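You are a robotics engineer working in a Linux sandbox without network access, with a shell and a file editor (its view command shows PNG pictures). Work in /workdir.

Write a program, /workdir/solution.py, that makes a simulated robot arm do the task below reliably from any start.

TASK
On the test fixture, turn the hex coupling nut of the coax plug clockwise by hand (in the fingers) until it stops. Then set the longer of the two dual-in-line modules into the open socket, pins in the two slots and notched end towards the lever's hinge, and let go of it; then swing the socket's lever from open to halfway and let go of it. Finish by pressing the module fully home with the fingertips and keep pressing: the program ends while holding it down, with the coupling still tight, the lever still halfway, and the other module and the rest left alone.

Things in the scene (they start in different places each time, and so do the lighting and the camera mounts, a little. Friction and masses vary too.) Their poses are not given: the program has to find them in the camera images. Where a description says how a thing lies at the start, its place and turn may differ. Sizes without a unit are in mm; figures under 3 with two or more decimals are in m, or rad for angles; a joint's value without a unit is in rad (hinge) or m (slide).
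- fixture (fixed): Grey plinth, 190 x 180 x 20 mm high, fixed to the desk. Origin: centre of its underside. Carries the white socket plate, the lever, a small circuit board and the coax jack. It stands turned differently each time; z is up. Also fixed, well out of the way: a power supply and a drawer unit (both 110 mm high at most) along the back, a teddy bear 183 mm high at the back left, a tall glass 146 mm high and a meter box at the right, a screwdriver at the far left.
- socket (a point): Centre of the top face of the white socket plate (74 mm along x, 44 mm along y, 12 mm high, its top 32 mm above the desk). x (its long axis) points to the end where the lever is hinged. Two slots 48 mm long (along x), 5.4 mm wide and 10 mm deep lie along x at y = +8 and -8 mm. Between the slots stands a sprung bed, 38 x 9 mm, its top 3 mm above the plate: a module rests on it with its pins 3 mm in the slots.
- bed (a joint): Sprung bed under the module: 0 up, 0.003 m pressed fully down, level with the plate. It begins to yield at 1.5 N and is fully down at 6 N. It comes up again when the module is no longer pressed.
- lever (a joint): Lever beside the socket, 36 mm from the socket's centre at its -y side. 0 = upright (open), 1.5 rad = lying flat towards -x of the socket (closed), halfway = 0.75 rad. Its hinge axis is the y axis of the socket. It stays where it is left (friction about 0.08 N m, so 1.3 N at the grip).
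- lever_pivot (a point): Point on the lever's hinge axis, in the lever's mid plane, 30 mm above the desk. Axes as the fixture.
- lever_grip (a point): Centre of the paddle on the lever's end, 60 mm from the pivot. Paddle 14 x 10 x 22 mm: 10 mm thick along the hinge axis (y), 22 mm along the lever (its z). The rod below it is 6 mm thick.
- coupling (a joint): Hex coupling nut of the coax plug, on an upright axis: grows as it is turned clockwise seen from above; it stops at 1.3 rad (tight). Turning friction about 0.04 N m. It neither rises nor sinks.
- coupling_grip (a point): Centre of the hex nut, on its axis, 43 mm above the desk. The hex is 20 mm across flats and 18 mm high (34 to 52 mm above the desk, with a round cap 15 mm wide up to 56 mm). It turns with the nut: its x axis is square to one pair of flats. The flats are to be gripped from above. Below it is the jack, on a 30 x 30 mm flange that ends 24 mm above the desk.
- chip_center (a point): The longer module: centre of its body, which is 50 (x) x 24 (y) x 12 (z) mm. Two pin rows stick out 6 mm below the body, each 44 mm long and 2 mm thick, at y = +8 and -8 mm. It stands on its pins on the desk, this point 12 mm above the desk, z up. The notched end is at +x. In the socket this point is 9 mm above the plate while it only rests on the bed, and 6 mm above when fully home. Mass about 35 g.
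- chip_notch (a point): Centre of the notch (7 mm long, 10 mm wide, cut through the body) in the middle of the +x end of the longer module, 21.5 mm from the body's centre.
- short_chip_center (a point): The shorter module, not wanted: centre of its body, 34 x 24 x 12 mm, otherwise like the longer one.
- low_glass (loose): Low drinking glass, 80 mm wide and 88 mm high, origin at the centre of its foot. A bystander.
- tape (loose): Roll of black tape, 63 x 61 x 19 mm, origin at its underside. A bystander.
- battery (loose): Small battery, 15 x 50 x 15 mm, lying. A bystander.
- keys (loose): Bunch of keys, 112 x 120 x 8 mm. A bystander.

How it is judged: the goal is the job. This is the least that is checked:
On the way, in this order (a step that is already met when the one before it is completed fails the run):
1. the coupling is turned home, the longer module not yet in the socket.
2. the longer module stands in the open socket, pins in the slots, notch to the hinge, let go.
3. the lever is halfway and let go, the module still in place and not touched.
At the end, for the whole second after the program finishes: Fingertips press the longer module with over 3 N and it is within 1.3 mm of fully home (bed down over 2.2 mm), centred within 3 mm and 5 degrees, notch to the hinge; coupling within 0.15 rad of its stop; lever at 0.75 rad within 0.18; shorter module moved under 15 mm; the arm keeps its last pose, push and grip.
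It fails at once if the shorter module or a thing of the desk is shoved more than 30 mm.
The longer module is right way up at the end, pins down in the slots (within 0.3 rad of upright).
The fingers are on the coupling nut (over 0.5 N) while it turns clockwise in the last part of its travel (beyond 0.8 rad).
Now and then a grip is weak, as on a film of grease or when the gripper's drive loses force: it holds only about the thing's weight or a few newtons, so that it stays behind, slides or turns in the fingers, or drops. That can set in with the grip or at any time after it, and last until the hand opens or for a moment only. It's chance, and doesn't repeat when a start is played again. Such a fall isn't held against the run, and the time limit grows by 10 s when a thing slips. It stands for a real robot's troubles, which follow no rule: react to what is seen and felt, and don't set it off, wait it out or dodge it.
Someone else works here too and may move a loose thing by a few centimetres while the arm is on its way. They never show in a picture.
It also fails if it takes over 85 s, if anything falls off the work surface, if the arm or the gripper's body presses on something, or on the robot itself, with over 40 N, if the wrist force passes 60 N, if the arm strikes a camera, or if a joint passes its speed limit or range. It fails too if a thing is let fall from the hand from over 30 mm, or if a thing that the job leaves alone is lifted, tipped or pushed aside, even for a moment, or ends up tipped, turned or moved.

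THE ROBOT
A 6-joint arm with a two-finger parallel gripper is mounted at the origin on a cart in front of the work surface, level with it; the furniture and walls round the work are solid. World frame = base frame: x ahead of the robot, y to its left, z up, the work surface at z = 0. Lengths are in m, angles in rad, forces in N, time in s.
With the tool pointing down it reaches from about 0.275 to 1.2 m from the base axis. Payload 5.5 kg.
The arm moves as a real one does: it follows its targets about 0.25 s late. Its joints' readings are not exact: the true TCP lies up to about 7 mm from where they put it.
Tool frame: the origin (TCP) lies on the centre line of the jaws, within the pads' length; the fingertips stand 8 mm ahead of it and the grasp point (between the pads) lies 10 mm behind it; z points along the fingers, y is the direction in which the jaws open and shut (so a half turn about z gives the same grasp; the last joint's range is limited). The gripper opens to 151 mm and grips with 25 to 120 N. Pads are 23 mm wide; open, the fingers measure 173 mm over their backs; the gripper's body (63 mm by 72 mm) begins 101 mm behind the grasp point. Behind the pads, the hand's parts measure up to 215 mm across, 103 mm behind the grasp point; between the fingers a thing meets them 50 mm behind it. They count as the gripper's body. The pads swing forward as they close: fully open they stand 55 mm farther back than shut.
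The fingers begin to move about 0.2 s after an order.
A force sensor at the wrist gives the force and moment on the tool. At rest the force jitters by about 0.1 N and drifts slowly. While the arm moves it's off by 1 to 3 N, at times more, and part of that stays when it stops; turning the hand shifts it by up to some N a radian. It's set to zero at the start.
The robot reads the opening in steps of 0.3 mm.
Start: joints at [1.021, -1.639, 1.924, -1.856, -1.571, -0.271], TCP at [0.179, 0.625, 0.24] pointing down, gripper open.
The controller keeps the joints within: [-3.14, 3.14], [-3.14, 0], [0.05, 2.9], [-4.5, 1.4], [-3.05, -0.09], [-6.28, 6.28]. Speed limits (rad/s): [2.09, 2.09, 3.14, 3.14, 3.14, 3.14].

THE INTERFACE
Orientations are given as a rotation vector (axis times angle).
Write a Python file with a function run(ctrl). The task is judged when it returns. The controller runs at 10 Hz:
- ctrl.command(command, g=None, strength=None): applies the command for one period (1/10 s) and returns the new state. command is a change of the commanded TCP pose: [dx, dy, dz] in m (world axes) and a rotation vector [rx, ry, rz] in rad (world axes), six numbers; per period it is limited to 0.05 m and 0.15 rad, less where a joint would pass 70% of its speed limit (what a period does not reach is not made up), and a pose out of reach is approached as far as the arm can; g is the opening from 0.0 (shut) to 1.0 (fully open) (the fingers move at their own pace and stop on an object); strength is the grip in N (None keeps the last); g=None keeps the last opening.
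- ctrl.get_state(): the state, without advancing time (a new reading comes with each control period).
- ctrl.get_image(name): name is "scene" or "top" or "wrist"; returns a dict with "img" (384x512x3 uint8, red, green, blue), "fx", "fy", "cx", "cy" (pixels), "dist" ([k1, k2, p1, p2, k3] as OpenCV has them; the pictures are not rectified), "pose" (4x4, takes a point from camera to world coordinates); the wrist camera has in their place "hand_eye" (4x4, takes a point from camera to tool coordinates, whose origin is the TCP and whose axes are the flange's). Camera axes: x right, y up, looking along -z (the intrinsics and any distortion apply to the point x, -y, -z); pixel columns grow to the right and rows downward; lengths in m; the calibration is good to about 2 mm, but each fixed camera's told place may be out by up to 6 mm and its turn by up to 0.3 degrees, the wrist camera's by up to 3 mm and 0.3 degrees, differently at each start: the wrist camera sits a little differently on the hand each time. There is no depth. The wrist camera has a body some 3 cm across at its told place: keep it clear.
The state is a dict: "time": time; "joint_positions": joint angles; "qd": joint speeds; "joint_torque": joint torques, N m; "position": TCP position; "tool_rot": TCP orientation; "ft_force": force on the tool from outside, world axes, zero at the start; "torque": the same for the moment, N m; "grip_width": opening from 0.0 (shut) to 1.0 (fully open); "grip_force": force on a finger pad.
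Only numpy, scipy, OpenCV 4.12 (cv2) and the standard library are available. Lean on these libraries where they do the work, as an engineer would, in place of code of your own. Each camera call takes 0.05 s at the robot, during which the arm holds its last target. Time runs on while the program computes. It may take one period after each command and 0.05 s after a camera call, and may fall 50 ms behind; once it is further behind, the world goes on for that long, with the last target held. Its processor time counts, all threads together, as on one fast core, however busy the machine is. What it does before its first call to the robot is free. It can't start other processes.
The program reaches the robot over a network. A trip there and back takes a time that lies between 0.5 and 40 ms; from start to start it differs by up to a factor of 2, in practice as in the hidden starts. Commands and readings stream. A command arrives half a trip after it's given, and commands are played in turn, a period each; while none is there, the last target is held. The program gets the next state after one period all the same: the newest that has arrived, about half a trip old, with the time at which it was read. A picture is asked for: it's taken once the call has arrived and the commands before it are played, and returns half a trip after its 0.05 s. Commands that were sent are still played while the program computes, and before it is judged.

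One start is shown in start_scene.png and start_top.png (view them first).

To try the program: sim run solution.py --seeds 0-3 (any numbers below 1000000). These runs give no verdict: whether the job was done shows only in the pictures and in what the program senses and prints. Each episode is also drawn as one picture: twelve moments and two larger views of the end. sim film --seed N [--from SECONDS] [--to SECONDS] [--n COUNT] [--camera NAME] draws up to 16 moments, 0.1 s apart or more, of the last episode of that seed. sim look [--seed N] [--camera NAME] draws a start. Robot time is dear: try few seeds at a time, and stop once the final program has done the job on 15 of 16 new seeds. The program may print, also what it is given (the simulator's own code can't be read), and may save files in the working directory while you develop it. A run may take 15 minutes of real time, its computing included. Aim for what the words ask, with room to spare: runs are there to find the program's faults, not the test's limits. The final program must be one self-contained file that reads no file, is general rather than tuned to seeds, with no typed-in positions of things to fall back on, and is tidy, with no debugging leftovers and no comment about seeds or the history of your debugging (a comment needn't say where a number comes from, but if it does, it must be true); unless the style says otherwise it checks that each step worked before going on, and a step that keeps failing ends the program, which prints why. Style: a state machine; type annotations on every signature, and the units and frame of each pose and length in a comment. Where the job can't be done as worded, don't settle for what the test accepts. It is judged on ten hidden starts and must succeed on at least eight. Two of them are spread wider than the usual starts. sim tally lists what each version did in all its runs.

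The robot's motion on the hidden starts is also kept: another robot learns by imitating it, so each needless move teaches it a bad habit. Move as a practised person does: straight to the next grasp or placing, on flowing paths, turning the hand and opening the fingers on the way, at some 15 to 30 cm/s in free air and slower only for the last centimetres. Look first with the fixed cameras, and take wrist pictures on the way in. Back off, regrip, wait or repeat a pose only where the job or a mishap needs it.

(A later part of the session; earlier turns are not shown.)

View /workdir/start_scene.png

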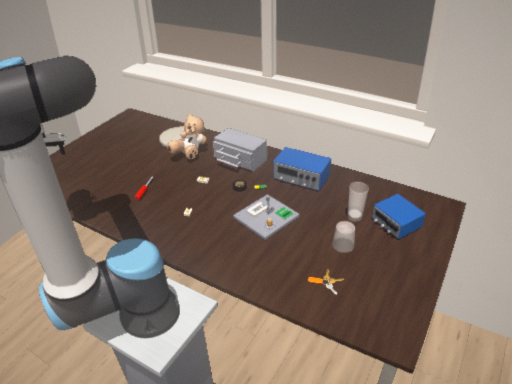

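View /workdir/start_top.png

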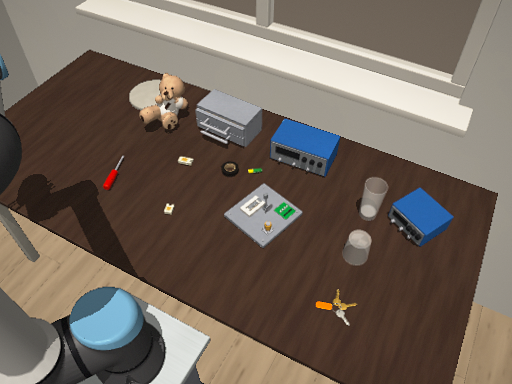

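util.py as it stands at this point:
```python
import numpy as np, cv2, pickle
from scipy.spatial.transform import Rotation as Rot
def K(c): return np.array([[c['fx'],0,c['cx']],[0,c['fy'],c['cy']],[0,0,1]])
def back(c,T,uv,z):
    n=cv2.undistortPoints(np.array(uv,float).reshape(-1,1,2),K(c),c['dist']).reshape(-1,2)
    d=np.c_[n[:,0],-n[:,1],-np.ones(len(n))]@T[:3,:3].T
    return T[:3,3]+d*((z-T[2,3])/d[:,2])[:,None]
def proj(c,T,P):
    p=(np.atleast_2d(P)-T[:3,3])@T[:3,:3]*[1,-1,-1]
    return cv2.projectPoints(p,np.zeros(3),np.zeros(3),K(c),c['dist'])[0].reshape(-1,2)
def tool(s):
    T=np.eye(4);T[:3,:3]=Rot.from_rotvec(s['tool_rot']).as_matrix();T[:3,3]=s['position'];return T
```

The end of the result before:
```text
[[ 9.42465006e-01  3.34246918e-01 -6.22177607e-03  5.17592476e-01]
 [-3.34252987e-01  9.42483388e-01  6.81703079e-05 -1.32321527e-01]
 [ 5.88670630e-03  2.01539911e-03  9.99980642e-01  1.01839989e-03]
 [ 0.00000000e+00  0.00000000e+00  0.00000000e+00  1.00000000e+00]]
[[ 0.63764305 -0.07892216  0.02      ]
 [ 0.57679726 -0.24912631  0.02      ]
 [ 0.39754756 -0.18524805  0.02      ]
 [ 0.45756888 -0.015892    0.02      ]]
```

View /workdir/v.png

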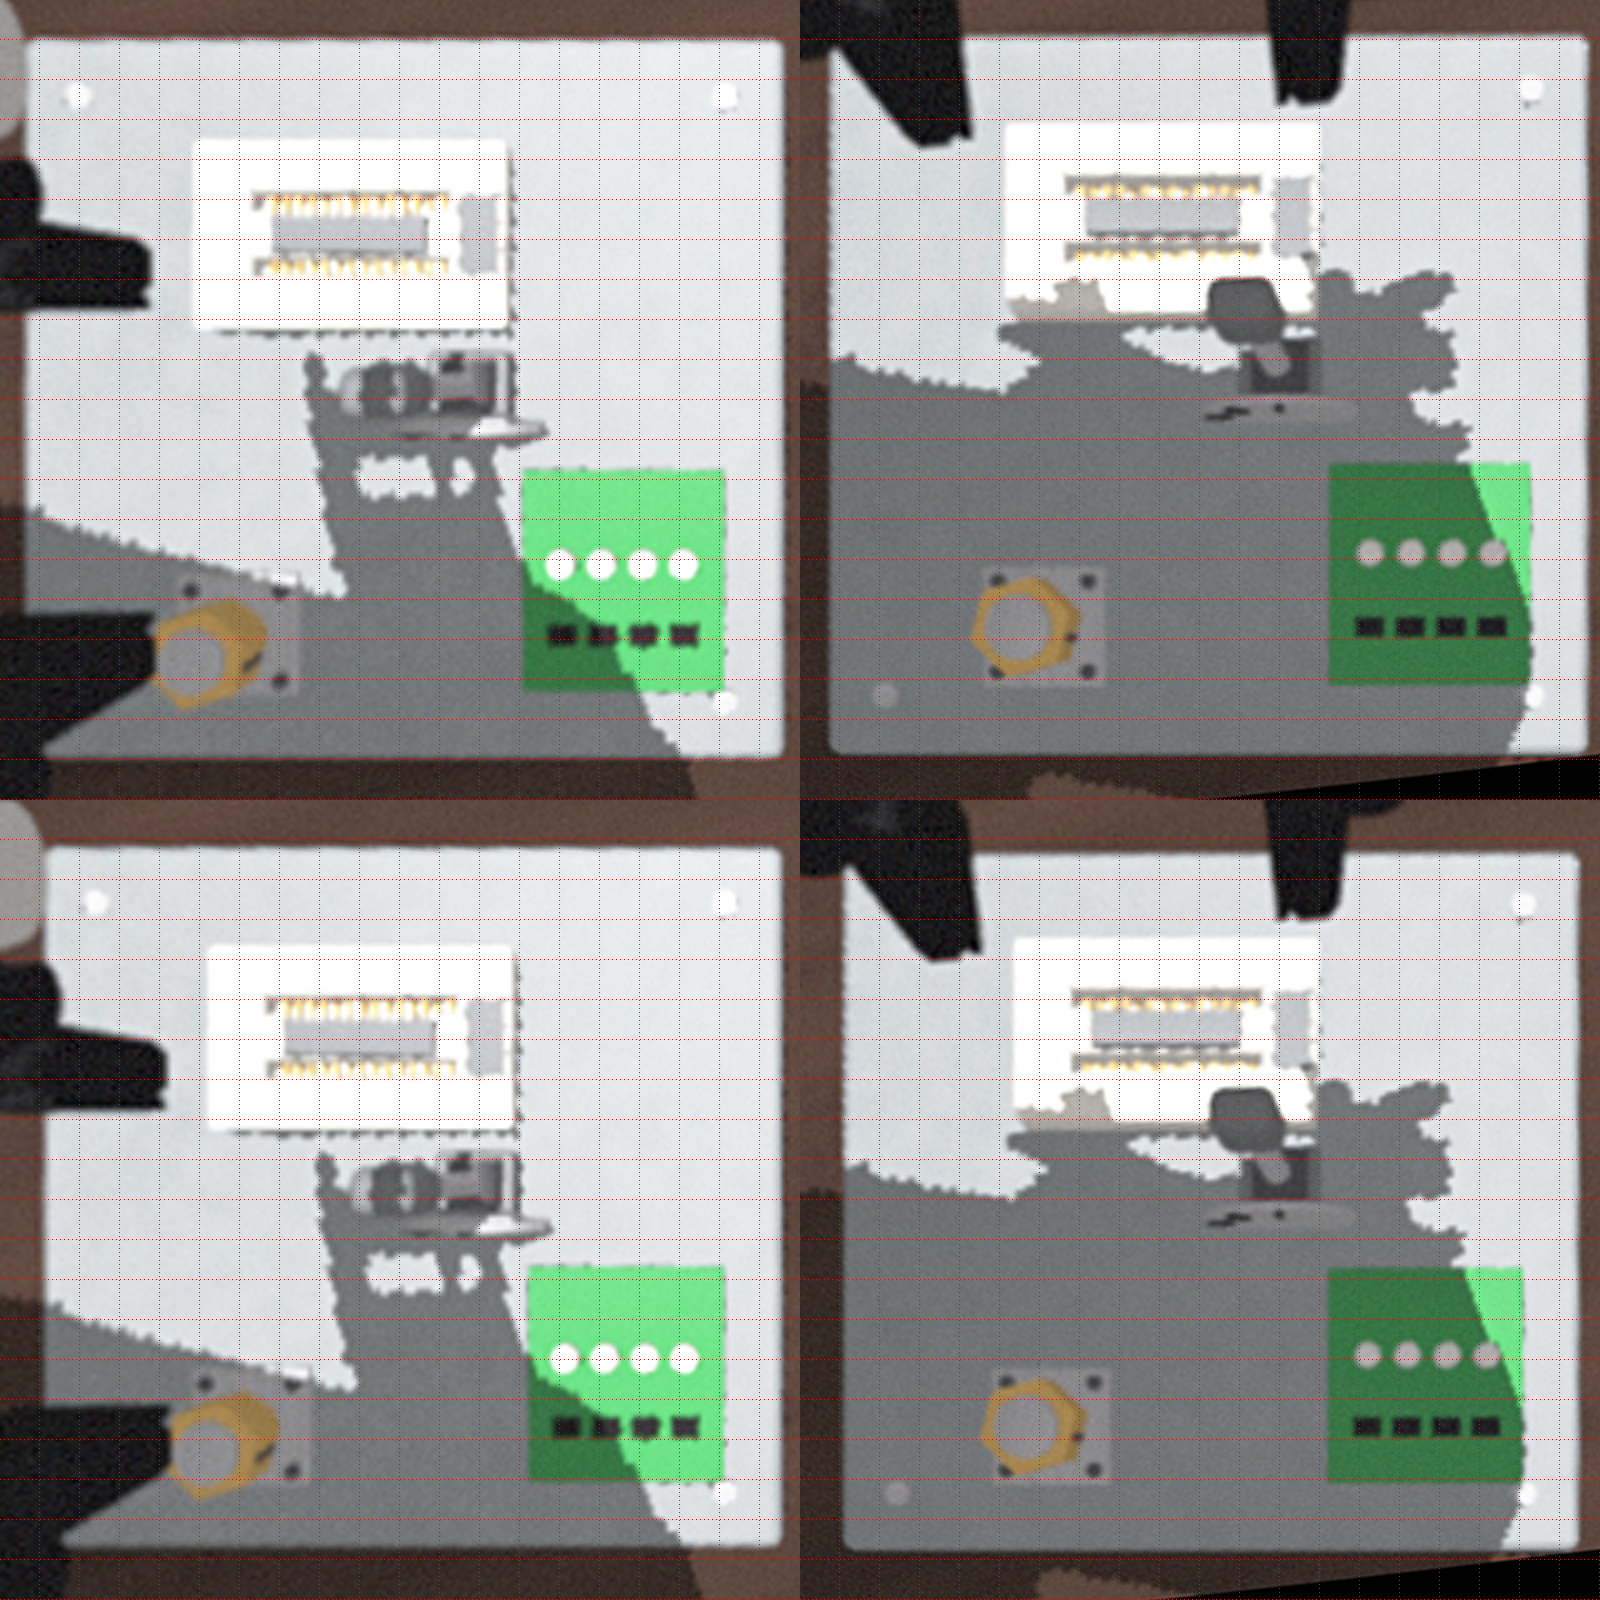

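```bash
cd /workdir; cat > m2.py <<'E'
from util import *
np.set_printoptions(precision=5,suppress=True)
o,l=pickle.load(open('data/q0.pkl','rb'))
def fk(q):
    T=np.diag([-1.,-1,1,1])
    for t,d,a,al in zip(q,[.1807,0,0,.17415,.11985,.11655],[0,-.6127,-.57155,0,0,0],[np.pi/2,0,0,np.pi/2,-np.pi/2,0]):
        c,s,ca,sa=np.cos(t),np.sin(t),np.cos(al),np.sin(al)
        T=T@np.array([[c,-s*ca,s*sa,a*c],[s,c*ca,-c*sa,a*s],[0,sa,ca,d],[0,0,0,1]])
    return T
for x in o[::2]:
    print(fk(x['s']['joint_positions'])[:3,3],x['s']['position']);print((np.linalg.inv(fk(x['s']['joint_positions']))@tool(x['s']))[:3])
a=[x['wrist']['img'][...,::-1] for x in o]
def z(i,x,y,w=160,h=70,f=6): 
    im=cv2.resize(a[i][y:y+h,x:x+w],None,fx=f,fy=f,interpolation=cv2.INTER_CUBIC);return (255*(im/255)**.55).astype(np.uint8)
cv2.imwrite('v.png',np.vstack([np.hstack([z(2,200,180),z(3,200,180)]),np.hstack([z(5,200,180),z(8,200,180)]),np.hstack([z(6,200,180),z(4,200,180)])]))
E
python3 m2.py
```

View /workdir/v.png

```text
[0.60905 0.37636 0.37438] [0.60883 0.37613 0.10005]
[[ 0.       1.      -0.       0.00009]
 [-1.       0.      -0.       0.0003 ]
 [-0.       0.       1.       0.27433]]
[ 0.50046 -0.13005  0.44442] [ 0.50001 -0.12993  0.17   ]
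[[ 0.       1.      -0.       0.00003]
 [-1.       0.      -0.       0.00047]
 [-0.       0.       1.       0.27442]]
[ 0.46342 -0.17615  0.39437] [ 0.46301 -0.17598  0.12   ]
[[ 0.       1.       0.      -0.00039]
 [-1.       0.       0.       0.00021]
 [ 0.      -0.       1.       0.27437]]
[ 0.52437 -0.09554  0.34938] [ 0.52399 -0.09549  0.07507]
[[ 0.       1.      -0.      -0.00037]
 [-1.       0.      -0.       0.00008]
 [-0.       0.       1.       0.27431]]
[ 0.52444 -0.09556  0.4144 ] [ 0.52401 -0.09549  0.14002]
[[ 0.       1.      -0.       0.00044]
 [-1.       0.       0.      -0.00003]
 [ 0.       0.       1.       0.27438]]
```

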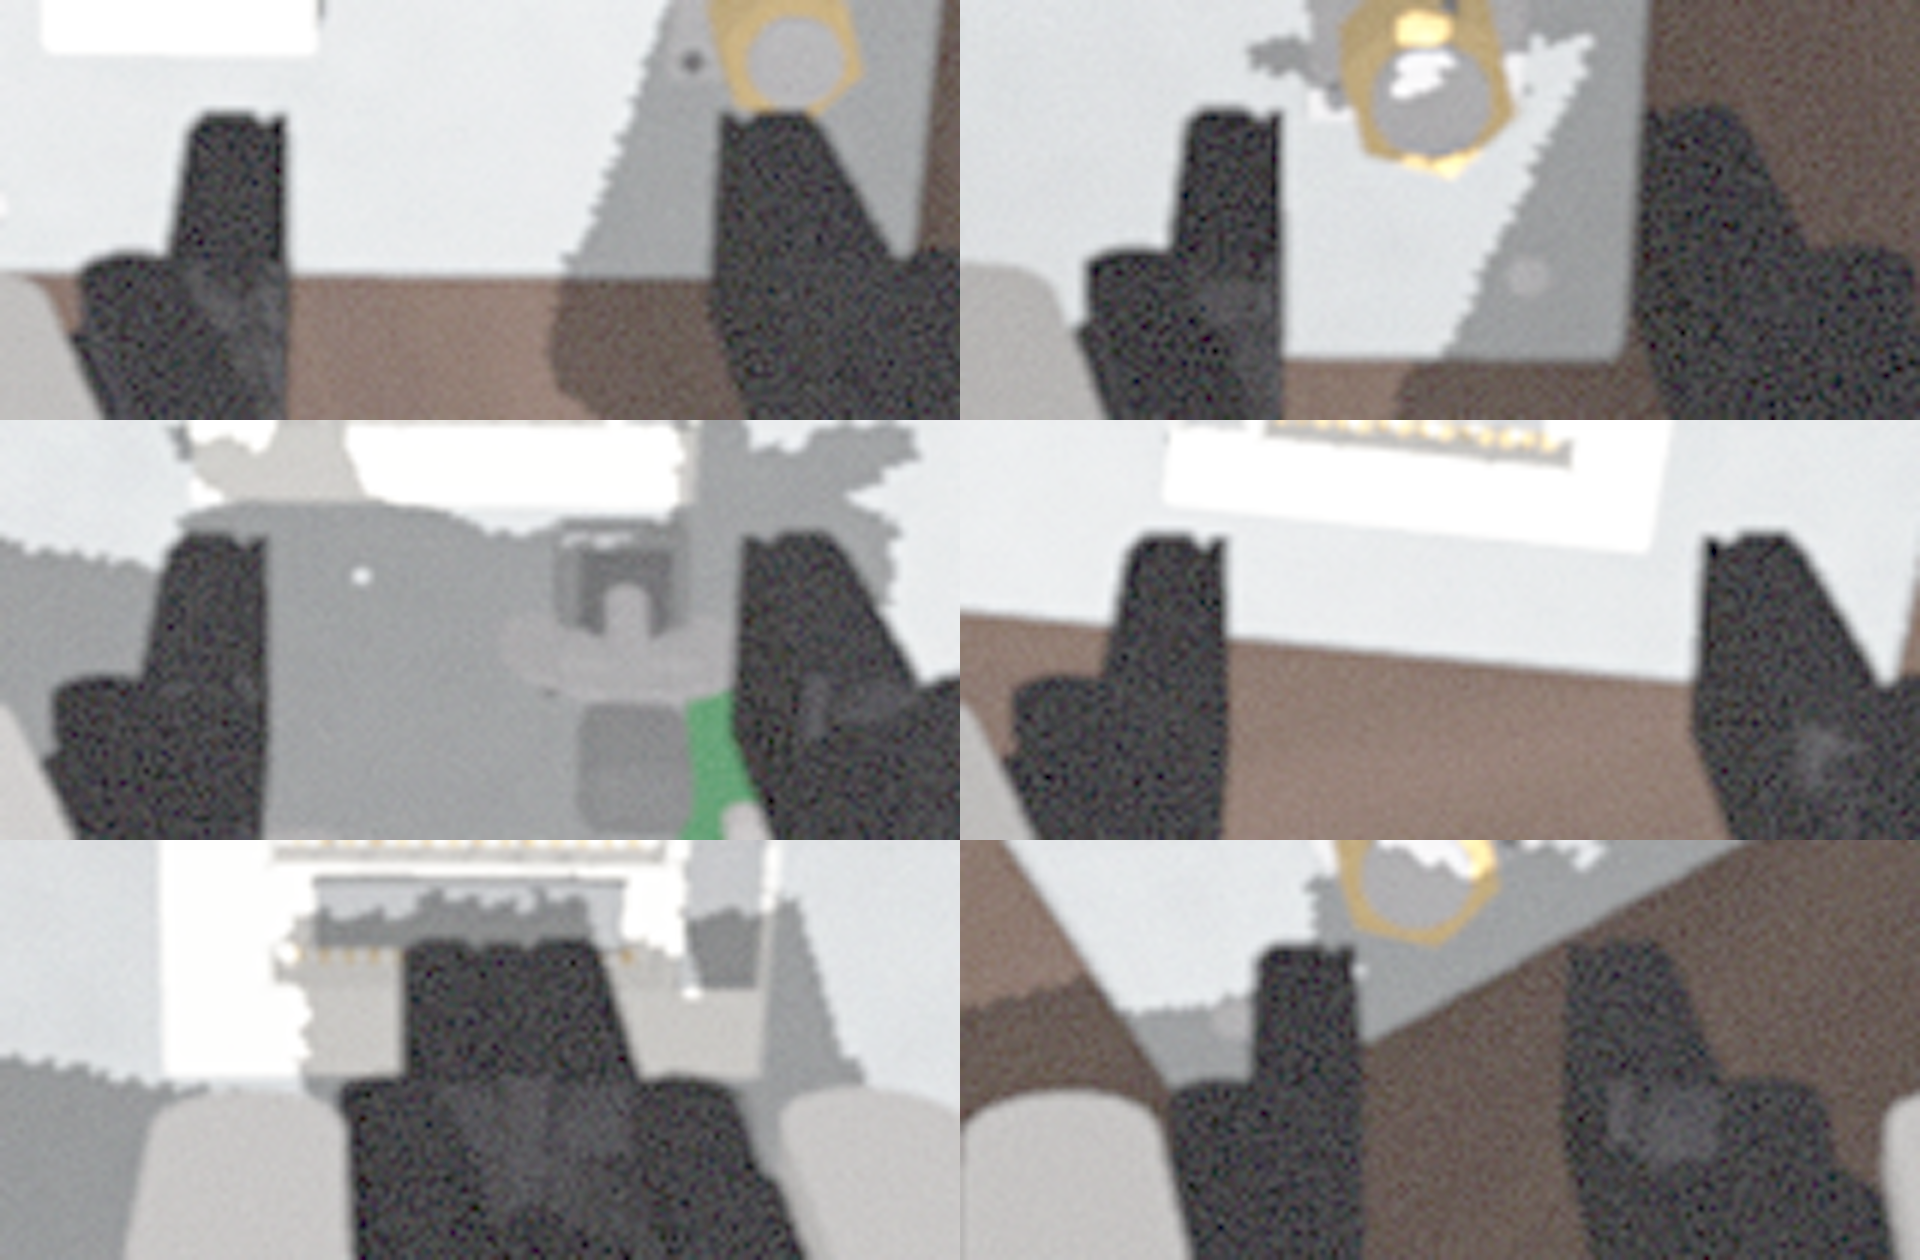

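```bash
cd /workdir; cat > part1.py <<'E'
"""Tighten the coax nut, seat the longer module, half close the lever, press the module home.

Units: metres, radians, newtons and seconds; image positions are in pixels.
A pose is a 4x4 matrix that takes points from the named frame to the world unless said otherwise.
Frames:
  world    the robot's base, z up, the desk at z = 0
  tool     origin at the TCP, z along the fingers, y along the jaws, the wrist camera on its +x side
  fixture  centre of the plinth's underside, x towards the lever's hinge, z up
  module   centre of the longer module's body, x towards the notch, z up
  camera   as OpenCV has it: x right, y down, z ahead
"""
from __future__ import annotations

from dataclasses import dataclass
from enum import Enum, auto
from typing import Any, Callable, Sequence

import cv2
import numpy as np
from scipy.interpolate import BSpline
from scipy.linalg import block_diag
from scipy.spatial.transform import Rotation

Array = np.ndarray
Vector = Sequence[float] | Array

cv2.setNumThreads(1)

# The fixture's layout: m, fixture frame.
PLINTH_HALF = (0.095, 0.090)
PLINTH_TOP = 0.020
SOCKET = np.array([-0.010, 0.040, 0.032])       # centre of the plate's top face
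PLATE_HALF = (0.037, 0.022)
BOARD = np.array([0.055, -0.045, 0.022])        # centre of the green board's top face
BOARD_HALF = (0.025, 0.0275)
NUT = np.array([-0.040, -0.058, 0.043])         # centre of the hex
NUT_FLATS, NUT_HEIGHT = 0.020, 0.018
PIVOT = np.array([0.018, 0.004, 0.030])
LEVER_LENGTH = 0.060                            # pivot to paddle centre
PADDLE_HALF = (0.007, 0.005, 0.011)
NUT_TRAVEL, LEVER_HALFWAY = 1.3, 0.75           # rad

# The modules: m, module frame.
BODY_HALF = (0.025, 0.012, 0.006)
SHORT_HALF = (0.017, 0.012, 0.006)
LID = np.array([-0.003, 0.0, 0.0065])           # centre of the gold lid
LID_HALF = (0.010, 0.008)
NOTCH_X = 0.0215
STAND_HEIGHT = 0.012                            # body centre above what the pins stand on
REST_HEIGHT = 0.009                             # body centre above the plate, on the raised bed

# The robot: m, tool frame.
MAX_OPENING = 0.151
TIP_AHEAD = 0.008                               # fingertips ahead of the TCP, jaws shut
PAD_HALF_WIDTH = 0.0115
FINGER_LINK = 0.080                             # the links on which the pads swing
# Denavit-Hartenberg rows (d in m, a in m, alpha in rad); only the joint axes are taken from them.
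ARM_DH = ((0.1807, 0.0, np.pi / 2), (0.0, -0.6127, 0.0), (0.0, -0.57155, 0.0),
          (0.17415, 0.0, np.pi / 2), (0.11985, 0.0, -np.pi / 2), (0.11655, 0.0, 0.0))
PERIOD = 0.1                                    # s
UP = np.array([0.0, 0.0, 1.0])


class Failure(Exception):
    """The job cannot go on; the message says why."""


# ---------------------------------------------------------------- geometry

def pose(position: Vector = (0, 0, 0), rotvec: Vector = (0, 0, 0)) -> Array:
    """Pose from a position (m) and a rotation vector (rad), both in the parent frame."""
    result = np.eye(4)
    result[:3, :3] = cv2.Rodrigues(np.array(rotvec, float))[0]
    result[:3, 3] = position
    return result


def flat_pose(xyz_yaw: Vector) -> Array:
    """Upright pose from x, y, z (m) and yaw (rad) in the parent frame."""
    return pose(xyz_yaw[:3], UP * xyz_yaw[3])


def hand_down(position: Vector, yaw: float) -> Array:
    """Tool pose pointing down, the TCP at position (m) and its x axis at yaw (rad), parent frame."""
    return pose(position, UP * yaw) @ np.diag([1.0, -1.0, -1.0, 1.0])


def apply(transform: Array, points: Vector) -> Array:
    """Points (m) taken from a pose's own frame to its parent frame."""
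    return np.asarray(points) @ transform[:3, :3].T + transform[:3, 3]


def turn_between(start: Array, end: Array) -> Array:
    """Rotation vector (rad, parent frame) that turns one pose into another."""
    return Rotation.from_matrix(end[:3, :3] @ start[:3, :3].T).as_rotvec()


def yaw_of(transform: Array) -> float:
    """Heading (rad, parent frame) of a pose's x axis."""
    return float(np.arctan2(transform[1, 0], transform[0, 0]))


def nearest(angle: float, reference: float, period: float = 2 * np.pi) -> float:
    """The angle (rad) shifted by whole periods to lie nearest to the reference."""
    return angle - period * round((angle - reference) / period)


def limited(vector: Array, length: float) -> Array:
    """The vector cut to the given length at most."""
    return vector * min(1.0, length / max(float(np.linalg.norm(vector)), 1e-12))


def rectangle(centre: Vector, half: Vector) -> Array:
    """Corners (m, frame of centre) of a level rectangle, anticlockwise from above."""
    return np.asarray(centre) + np.array([[1, -1, 0], [1, 1, 0], [-1, 1, 0], [-1, -1, 0]]) * (*half[:2], 0)


def box(half: Vector) -> Array:
    """Corners (m) of a box about its own centre."""
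    return np.vstack([rectangle(UP * side * half[2], half) for side in (1, -1)])


def tip_reach(opening: float) -> float:
    """How far (m, tool z) the fingertips stand ahead of the TCP at an opening (m)."""
    return TIP_AHEAD - FINGER_LINK + float(np.sqrt(FINGER_LINK ** 2 - opening ** 2 / 4))


def joint_twists(joints: Array) -> Array:
    """6x6: shift (m) and turn (rad) of the hand about the world origin per rad of each joint."""
    link = flat_pose((0, 0, 0, np.pi))
    columns = []
    for angle, (d, a, alpha) in zip(joints, ARM_DH):
        columns.append(np.r_[np.cross(link[:3, 3], link[:3, 2]), link[:3, 2]])
        link = link @ flat_pose((0, 0, d, angle)) @ pose((a, 0, 0), (alpha, 0, 0))
    return np.array(columns).T


# ---------------------------------------------------------------- pictures

class Picture:
    """A camera picture with its lens model and the colour channels that tell the parts apart."""

    def __init__(self, shot: dict[str, Any], state: dict[str, Any]) -> None:
        self.rgb = shot["img"].astype(np.float32)
        self.lens = np.array([[shot["fx"], 0, shot["cx"]], [0, shot["fy"], shot["cy"]], [0, 0, 1]])
        self.distortion = np.asarray(shot["dist"], float)
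        # Camera pose as told: in the tool frame for the wrist camera, else in the world.
        self.mount = shot["hand_eye" if "hand_eye" in shot else "pose"] @ np.diag([1.0, -1.0, -1.0, 1.0])
        self.tool = pose(state["position"], state["tool_rot"])      # as the joints read it
        self.twists = joint_twists(state["joint_positions"])
        self.joint_speeds = np.asarray(state["qd"])
        self.opening = state["grip_width"] * MAX_OPENING
        red, green, blue = cv2.split(self.rgb)
        self.channels = {"light": (green + blue) / 2, "green": green - (red + blue) / 2,
                         "gold": (red + green) / 2 - blue}

    def project(self, points: Array) -> Array:
        """Pixels of points given in m, camera frame."""
        k1, k2, p1, p2, k3 = self.distortion
        x, y = points[..., 0] / points[..., 2], points[..., 1] / points[..., 2]
        r2 = np.minimum(x * x + y * y, 1.5)
        radial = 1 + r2 * (k1 + r2 * (k2 + r2 * k3))
        u = x * radial + 2 * p1 * x * y + p2 * (r2 + 2 * x * x)
        v = y * radial + 2 * p2 * x * y + p1 * (r2 + 2 * y * y)
        return np.stack([u, v], -1) * np.diag(self.lens)[:2] + self.lens[:2, 2]

    def pixels(self, camera: Array, points: Array) -> Array:
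        """Pixels of points (m) given in the same frame as the camera's pose."""
        return self.project((points - camera[:3, 3]) @ camera[:3, :3])

    def in_view(self, pixels: Array, margin: float) -> Array:
        """Which pixels lie at least margin (px) inside the picture."""
        return np.all((pixels > margin) & (pixels < np.array(self.rgb.shape[1::-1]) - 1 - margin), -1)

    def behind_hand(self, pixels: Array) -> Array:
        """Which pixels of a wrist picture the fingers and their links may cover."""
        tips = self.pixels(self.mount, np.array(
            [[PAD_HALF_WIDTH, side * self.opening / 2, tip_reach(self.opening)] for side in (-1, 1)]))
        below = pixels[..., 1] - tips[0, 1]
        u = pixels[..., 0]
        between = (u > tips[0, 0] + 9) & (u < tips[1, 0] - 9) & (below < 35)
        spread = np.where(below > 12, 100 + 0.3 * below, 34)
        return (below > -9) & (u > tips[0, 0] - spread) & (u < tips[1, 0] + spread) & ~between


def sample(image: Array, pixels: Array) -> Array:
    """The image read at an (n, m, 2) array of pixel positions."""
    return cv2.remap(image, pixels.astype(np.float32), None, cv2.INTER_LINEAR, borderMode=cv2.BORDER_REPLICATE)


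@dataclass
class Edge:
    """A straight edge of a part; looking from start to end, the part lies to the left."""
    frame: str          # which frame start and end are given in
    start: Array        # m
    end: Array          # m
    channel: str        # the colour channel that it shows in
    sign: int           # +1 where the part is higher in that channel than its surroundings, else -1
    count: int          # number of points measured along it


def outline(frame: str, corners: Array, channel: str, count: int) -> list[Edge]:
    """Edges of a level face whose corners (m, in frame) go anticlockwise from above."""
    return [Edge(frame, a, b, channel, 1, count) for a, b in zip(corners, np.roll(corners, -1, 0))]


def silhouette(frame: str, top: Array, height: float, eye: Array, channel: str, count: int) -> list[Edge]:
    """Level edges that bound an upright prism as seen from eye; corners and eye in m, in frame."""
    edges = outline(frame, top, channel, count)
    for edge in edges:
        along, sight = edge.end - edge.start, eye - edge.start
        if along[1] * sight[0] - along[0] * sight[1] > 0:
            edge.start, edge.end = edge.start - UP * height, edge.end - UP * height
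    return edges


def fixture_edges() -> list[Edge]:
    """The rims of the plinth, the socket plate and the circuit board."""
    return (outline("fixture", rectangle(UP * PLINTH_TOP, PLINTH_HALF), "light", 24)
            + outline("fixture", rectangle(SOCKET, PLATE_HALF), "light", 14)
            + outline("fixture", rectangle(BOARD, BOARD_HALF), "green", 10))


def module_edges(frame: str, eye: Array) -> list[Edge]:
    """The module's silhouette from eye (m, module frame), without the notch, and its lid's rim."""
    top = rectangle(UP * BODY_HALF[2], BODY_HALF)
    notched, *others = silhouette(frame, top, 2 * BODY_HALF[2], eye, "light", 12)
    horn = (notched.end - notched.start) * 0.29
    return [Edge(frame, notched.start, notched.start + horn, "light", 1, 3),
            Edge(frame, notched.end - horn, notched.end, "light", 1, 3),
            *others, *outline(frame, rectangle(LID, LID_HALF), "gold", 8)]


def finger_edges(opening: float) -> list[Edge]:
    """The inner and the front edge of each fingertip at an opening (m)."""
    z, y, x = tip_reach(opening), opening / 2 + 0.0007, PAD_HALF_WIDTH
    ends = [((-0.007, y), (0.010, y)), ((0.010, -y), (-0.007, -y)),
            ((x, y + 0.003), (x, y + 0.008)), ((x, -y - 0.008), (x, -y - 0.003))]
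    return [Edge("tool", np.array([*b, z]), np.array([*a, z]), "light", -1, 6) for a, b in ends]


@dataclass
class Fit:
    """Outcome of fitting edges to a picture."""
    mean: Array
    covariance: Array
    support: dict[str, float]   # per frame, the share of the visible edge points found in place


def fit_edges(picture: Picture, edges: list[Edge], model: Callable[[Array], dict[str, Array]],
              mean: Array, covariance: Array, searches: Sequence[int], on_wrist: bool = True) -> Fit:
    """Iterated Kalman update of a parameter vector from the edges seen in one picture.

    model gives, for a parameter vector, each frame's pose in the camera frame;
    searches is how far (px) to look across each edge in the successive passes.
    """
    counts = [edge.count for edge in edges]
    points = np.vstack([np.linspace(e.start, e.end, e.count + 4)[2:-2] for e in edges])
    ahead = points + 1e-3 * np.repeat([e.end - e.start for e in edges], counts, 0)
    frames, channels, signs = (np.repeat([getattr(e, key) for e in edges], counts)
                               for key in ("frame", "channel", "sign"))
    members = {frame: frames == frame for frame in {edge.frame for edge in edges}}

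    def place(poses: dict[str, Array], local: Array) -> Array:
        seen = np.empty_like(local)
        for frame, member in members.items():
            seen[member] = apply(poses[frame], local[member])
        return picture.project(seen)

    poses = model(mean)
    pixels = place(poses, points)
    along = place(poses, ahead) - pixels
    outward = np.c_[-along[:, 1], along[:, 0]] / np.linalg.norm(along, axis=1)[:, None]
    jacobian = np.array([np.sum((place(model(mean + step), points) - pixels) * outward, 1) / 1e-5
                         for step in 1e-5 * np.eye(len(mean))]).T
    visible = picture.in_view(pixels, 5)
    if on_wrist:
        visible &= (frames == "tool") | (frames == "held") | ~picture.behind_hand(pixels)

    prior, estimate, rows = np.linalg.inv(covariance), mean, np.arange(len(points))
    for search in searches:
        offsets = np.arange(-search - 2, search + 2.1, 0.5)
        lines = place(model(estimate), points)[:, None] + offsets[:, None] * outward[:, None]
        profile = np.empty(lines.shape[:2])
        for name in set(channels):
            profile[channels == name] = sample(picture.channels[name], lines[channels == name])
        drop = (profile[:, :-4] - profile[:, 4:]) * signs[:, None]
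        peak = np.argmax(drop[:, 2:-2] * (1 - 0.4 * (offsets[4:-4] / search) ** 2), 1) + 2
        low, top, high = (drop[rows, peak + k] for k in (-2, 0, 2))
        found = visible & (top > 9) & (top >= low) & (top >= high)
        error = offsets[peak + 2] + 0.5 * (high - low) / np.maximum(2 * top - low - high, 1e-3)
        step = np.zeros_like(mean)
        for scale in search * np.array([1.0, 0.5, 0.25, 0.25]):
            residual = error - jacobian @ step
            weight = found / (1 + (residual / max(scale, 0.5)) ** 2) ** 2 / 0.8 ** 2
            information = prior + jacobian.T @ (weight[:, None] * jacobian)
            step = np.linalg.solve(information, jacobian.T @ (weight * error) + prior @ (mean - estimate))
        estimate = estimate + step
    agree = found & (np.abs(error - jacobian @ step) < 1.0)
    support = {frame: agree[member].sum() / max(visible[member].sum(), 0.3 * member.sum())
               for frame, member in members.items()}
    return Fit(estimate, np.linalg.inv(information), support)
E
cat > ba.py <<'E'
# offline: layout measurement
import sys,time
from part1 import *
import part1,pickle
np.set_printoptions(precision=2,suppress=True,linewidth=160)
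def draw(p,edges,poses,f=3):
    im=cv2.resize(p.rgb[...,::-1].astype(np.uint8),None,fx=f,fy=f,interpolation=cv2.INTER_CUBIC)
    for e in edges:
        for u in p.project(apply(poses[e.frame],np.linspace(e.start,e.end,e.count+4)[2:-2])):
            cv2.circle(im,tuple((((u+.5)*f-.5)*16).astype(int)),18,(0,0,255),-1,cv2.LINE_AA,4)
    return im
if __name__=='__main__':
  o,l=pickle.load(open('data/q0.pkl','rb'))
  m=np.zeros(29);m[13:17]=[.5176,-.1323,0,-.341]
  sg=np.r_[[.003]*6,[.002]*3,[.004]*3,.005,.005,.005,.0005,.02,[.002]*12]
  P=np.diag(sg**2);ims=[]
  for rep in range(2):
   P=np.diag(sg**2) if rep==0 else P*4
   for x in o[2:]:
    p=Picture(x['wrist'],x['s'])
    def model(v):
        t=p.twists@v[:6];tool=pose(t[:3]+v[29:32],t[3:])@p.tool
        H=p.mount@pose((0,0,0),v[9:12]);H[:3,3]+=v[6:9]
        S=np.diag([1+v[12],1+v[12],1,1])@np.linalg.inv(H);F=S@np.linalg.inv(tool)@flat_pose(v[13:17])
        return dict(fixture=F,plate=F@pose(v[17:20]*[1,1,0]+SOCKET)@np.diag([1+v[19]/.037,1+v[20]/.022,1,1])@pose(-SOCKET),
          board=F@pose(v[21:24]+BOARD)@np.diag([1+v[24]/.025,1+v[25]/.0275,1,1])@pose(-BOARD),tool=S@pose([v[26],0,0]))
    E=fixture_edges()
    for e in E[4:8]:e.frame='plate'
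    for e in E[8:]:e.frame='board'
    if p.opening>.03:E+=finger_edges(p.opening)
    t=time.process_time()
    f=fit_edges(p,E,model,np.r_[m,0,0,0],block_diag(P,np.eye(3)*.0002**2),(8,4,2))
    print(round(time.process_time()-t,3),{k:round(float(v),2) for k,v in f.support.items()},f.mean[29:]*1e3,f.mean[6:9]*1e3)
    m=f.mean[:29];P=f.covariance[:29,:29]
    if rep: ims.append(draw(p,E,model(f.mean))[:800,300:1260])
   print(m*1e3);print(np.sqrt(np.diag(P))*1e3)
  cv2.imwrite('v.png',np.vstack([np.hstack([ims[1],ims[2]]),np.hstack([ims[4],ims[6]])]))
E
python3 ba.py
```

View /workdir/v.png

```text
0.014 {'plate': 1.0, 'tool': 1.0, 'board': 1.0, 'fixture': 1.0} [ 0.   -0.   -0.01] [ 0.71 -0.37 -0.35]
0.013 {'plate': 0.91, 'tool': 0.79, 'board': 1.0, 'fixture': 1.0} [-0.04  0.02 -0.01] [ 0.61 -0.6  -0.62]
0.013 {'plate': 1.0, 'board': 1.0, 'fixture': 1.0} [-0.03  0.01  0.05] [ 1.34 -1.11 -0.51]
0.013 {'plate': 0.87, 'tool': 1.0, 'board': 0.0, 'fixture': 0.98} [ 0.04  0.01 -0.01] [ 1.53 -1.27 -0.79]
0.012 {'plate': 0.63, 'board': 0.0, 'fixture': 1.0} [-0.    0.01  0.02] [ 1.86 -1.34 -0.78]
0.012 {'plate': 0.98, 'board': 0.0, 'fixture': 0.9} [ 0.05  0.06 -0.02] [ 1.88 -1.42 -0.7 ]
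0.013 {'plate': 0.71, 'tool': 1.0, 'board': 1.0, 'fixture': 1.0} [ 0.05  0.05 -0.03] [ 1.7  -1.62 -1.  ]
[  -0.08    3.32    2.73   -2.55    0.34   -0.6     1.7    -1.62   -1.     -1.33    4.48    1.4    -0.36  518.48 -132.01    0.29 -340.22   -0.28    0.56
    0.89    0.76    0.28   -0.13    0.66   -0.03    0.01   -0.07    0.      0.  ]
[2.83 2.04 1.54 1.76 1.62 2.34 0.68 0.43 1.01 1.79 1.41 1.91 3.13 0.91 1.66 0.48 3.66 0.11 0.11 0.06 0.08 0.12 0.13 0.6  0.09 0.09 0.37 2.   2.  ]
0.014 {'plate': 1.0, 'tool': 1.0, 'board': 1.0, 'fixture': 1.0} [ 0.01 -0.   -0.02] [ 1.96 -1.83 -2.07]
0.013 {'plate': 0.91, 'tool': 0.88, 'board': 1.0, 'fixture': 1.0} [-0.01 -0.03 -0.  ] [ 2.08 -1.86 -2.25]
0.012 {'plate': 1.0, 'board': 1.0, 'fixture': 1.0} [-0.07  0.04  0.04] [ 2.36 -1.94 -2.27]
0.014 {'plate': 0.89, 'tool': 1.0, 'board': 0.0, 'fixture': 0.88} [ 0.01  0.04 -0.02] [ 2.49 -2.04 -2.43]
0.013 {'plate': 0.74, 'board': 0.0, 'fixture': 1.0} [ 0.06 -0.05  0.02] [ 2.6  -2.06 -2.32]
0.013 {'plate': 0.98, 'board': 0.0, 'fixture': 0.82} [-0.01  0.09 -0.03] [ 2.61 -2.08 -2.25]
0.014 {'plate': 0.71, 'tool': 1.0, 'board': 1.0, 'fixture': 1.0} [ 0.05  0.02 -0.01] [ 2.29 -2.12 -2.36]
[  -0.24    5.29    2.57   -3.93    1.52   -1.78    2.29   -2.12   -2.36   -2.75    6.01    1.32    0.61  519.2  -131.86    0.84 -338.68   -0.24    0.54
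    0.89    0.74    0.29   -0.12    0.73   -0.04   -0.01   -0.37    0.      0.  ]
[5.65 2.61 1.93 2.08 1.92 3.28 0.79 0.4  1.13 1.99 1.37 2.18 3.82 1.16 3.06 0.86 6.28 0.11 0.1  0.06 0.07 0.12 0.12 0.56 0.08 0.08 0.37 4.   4.  ]
```

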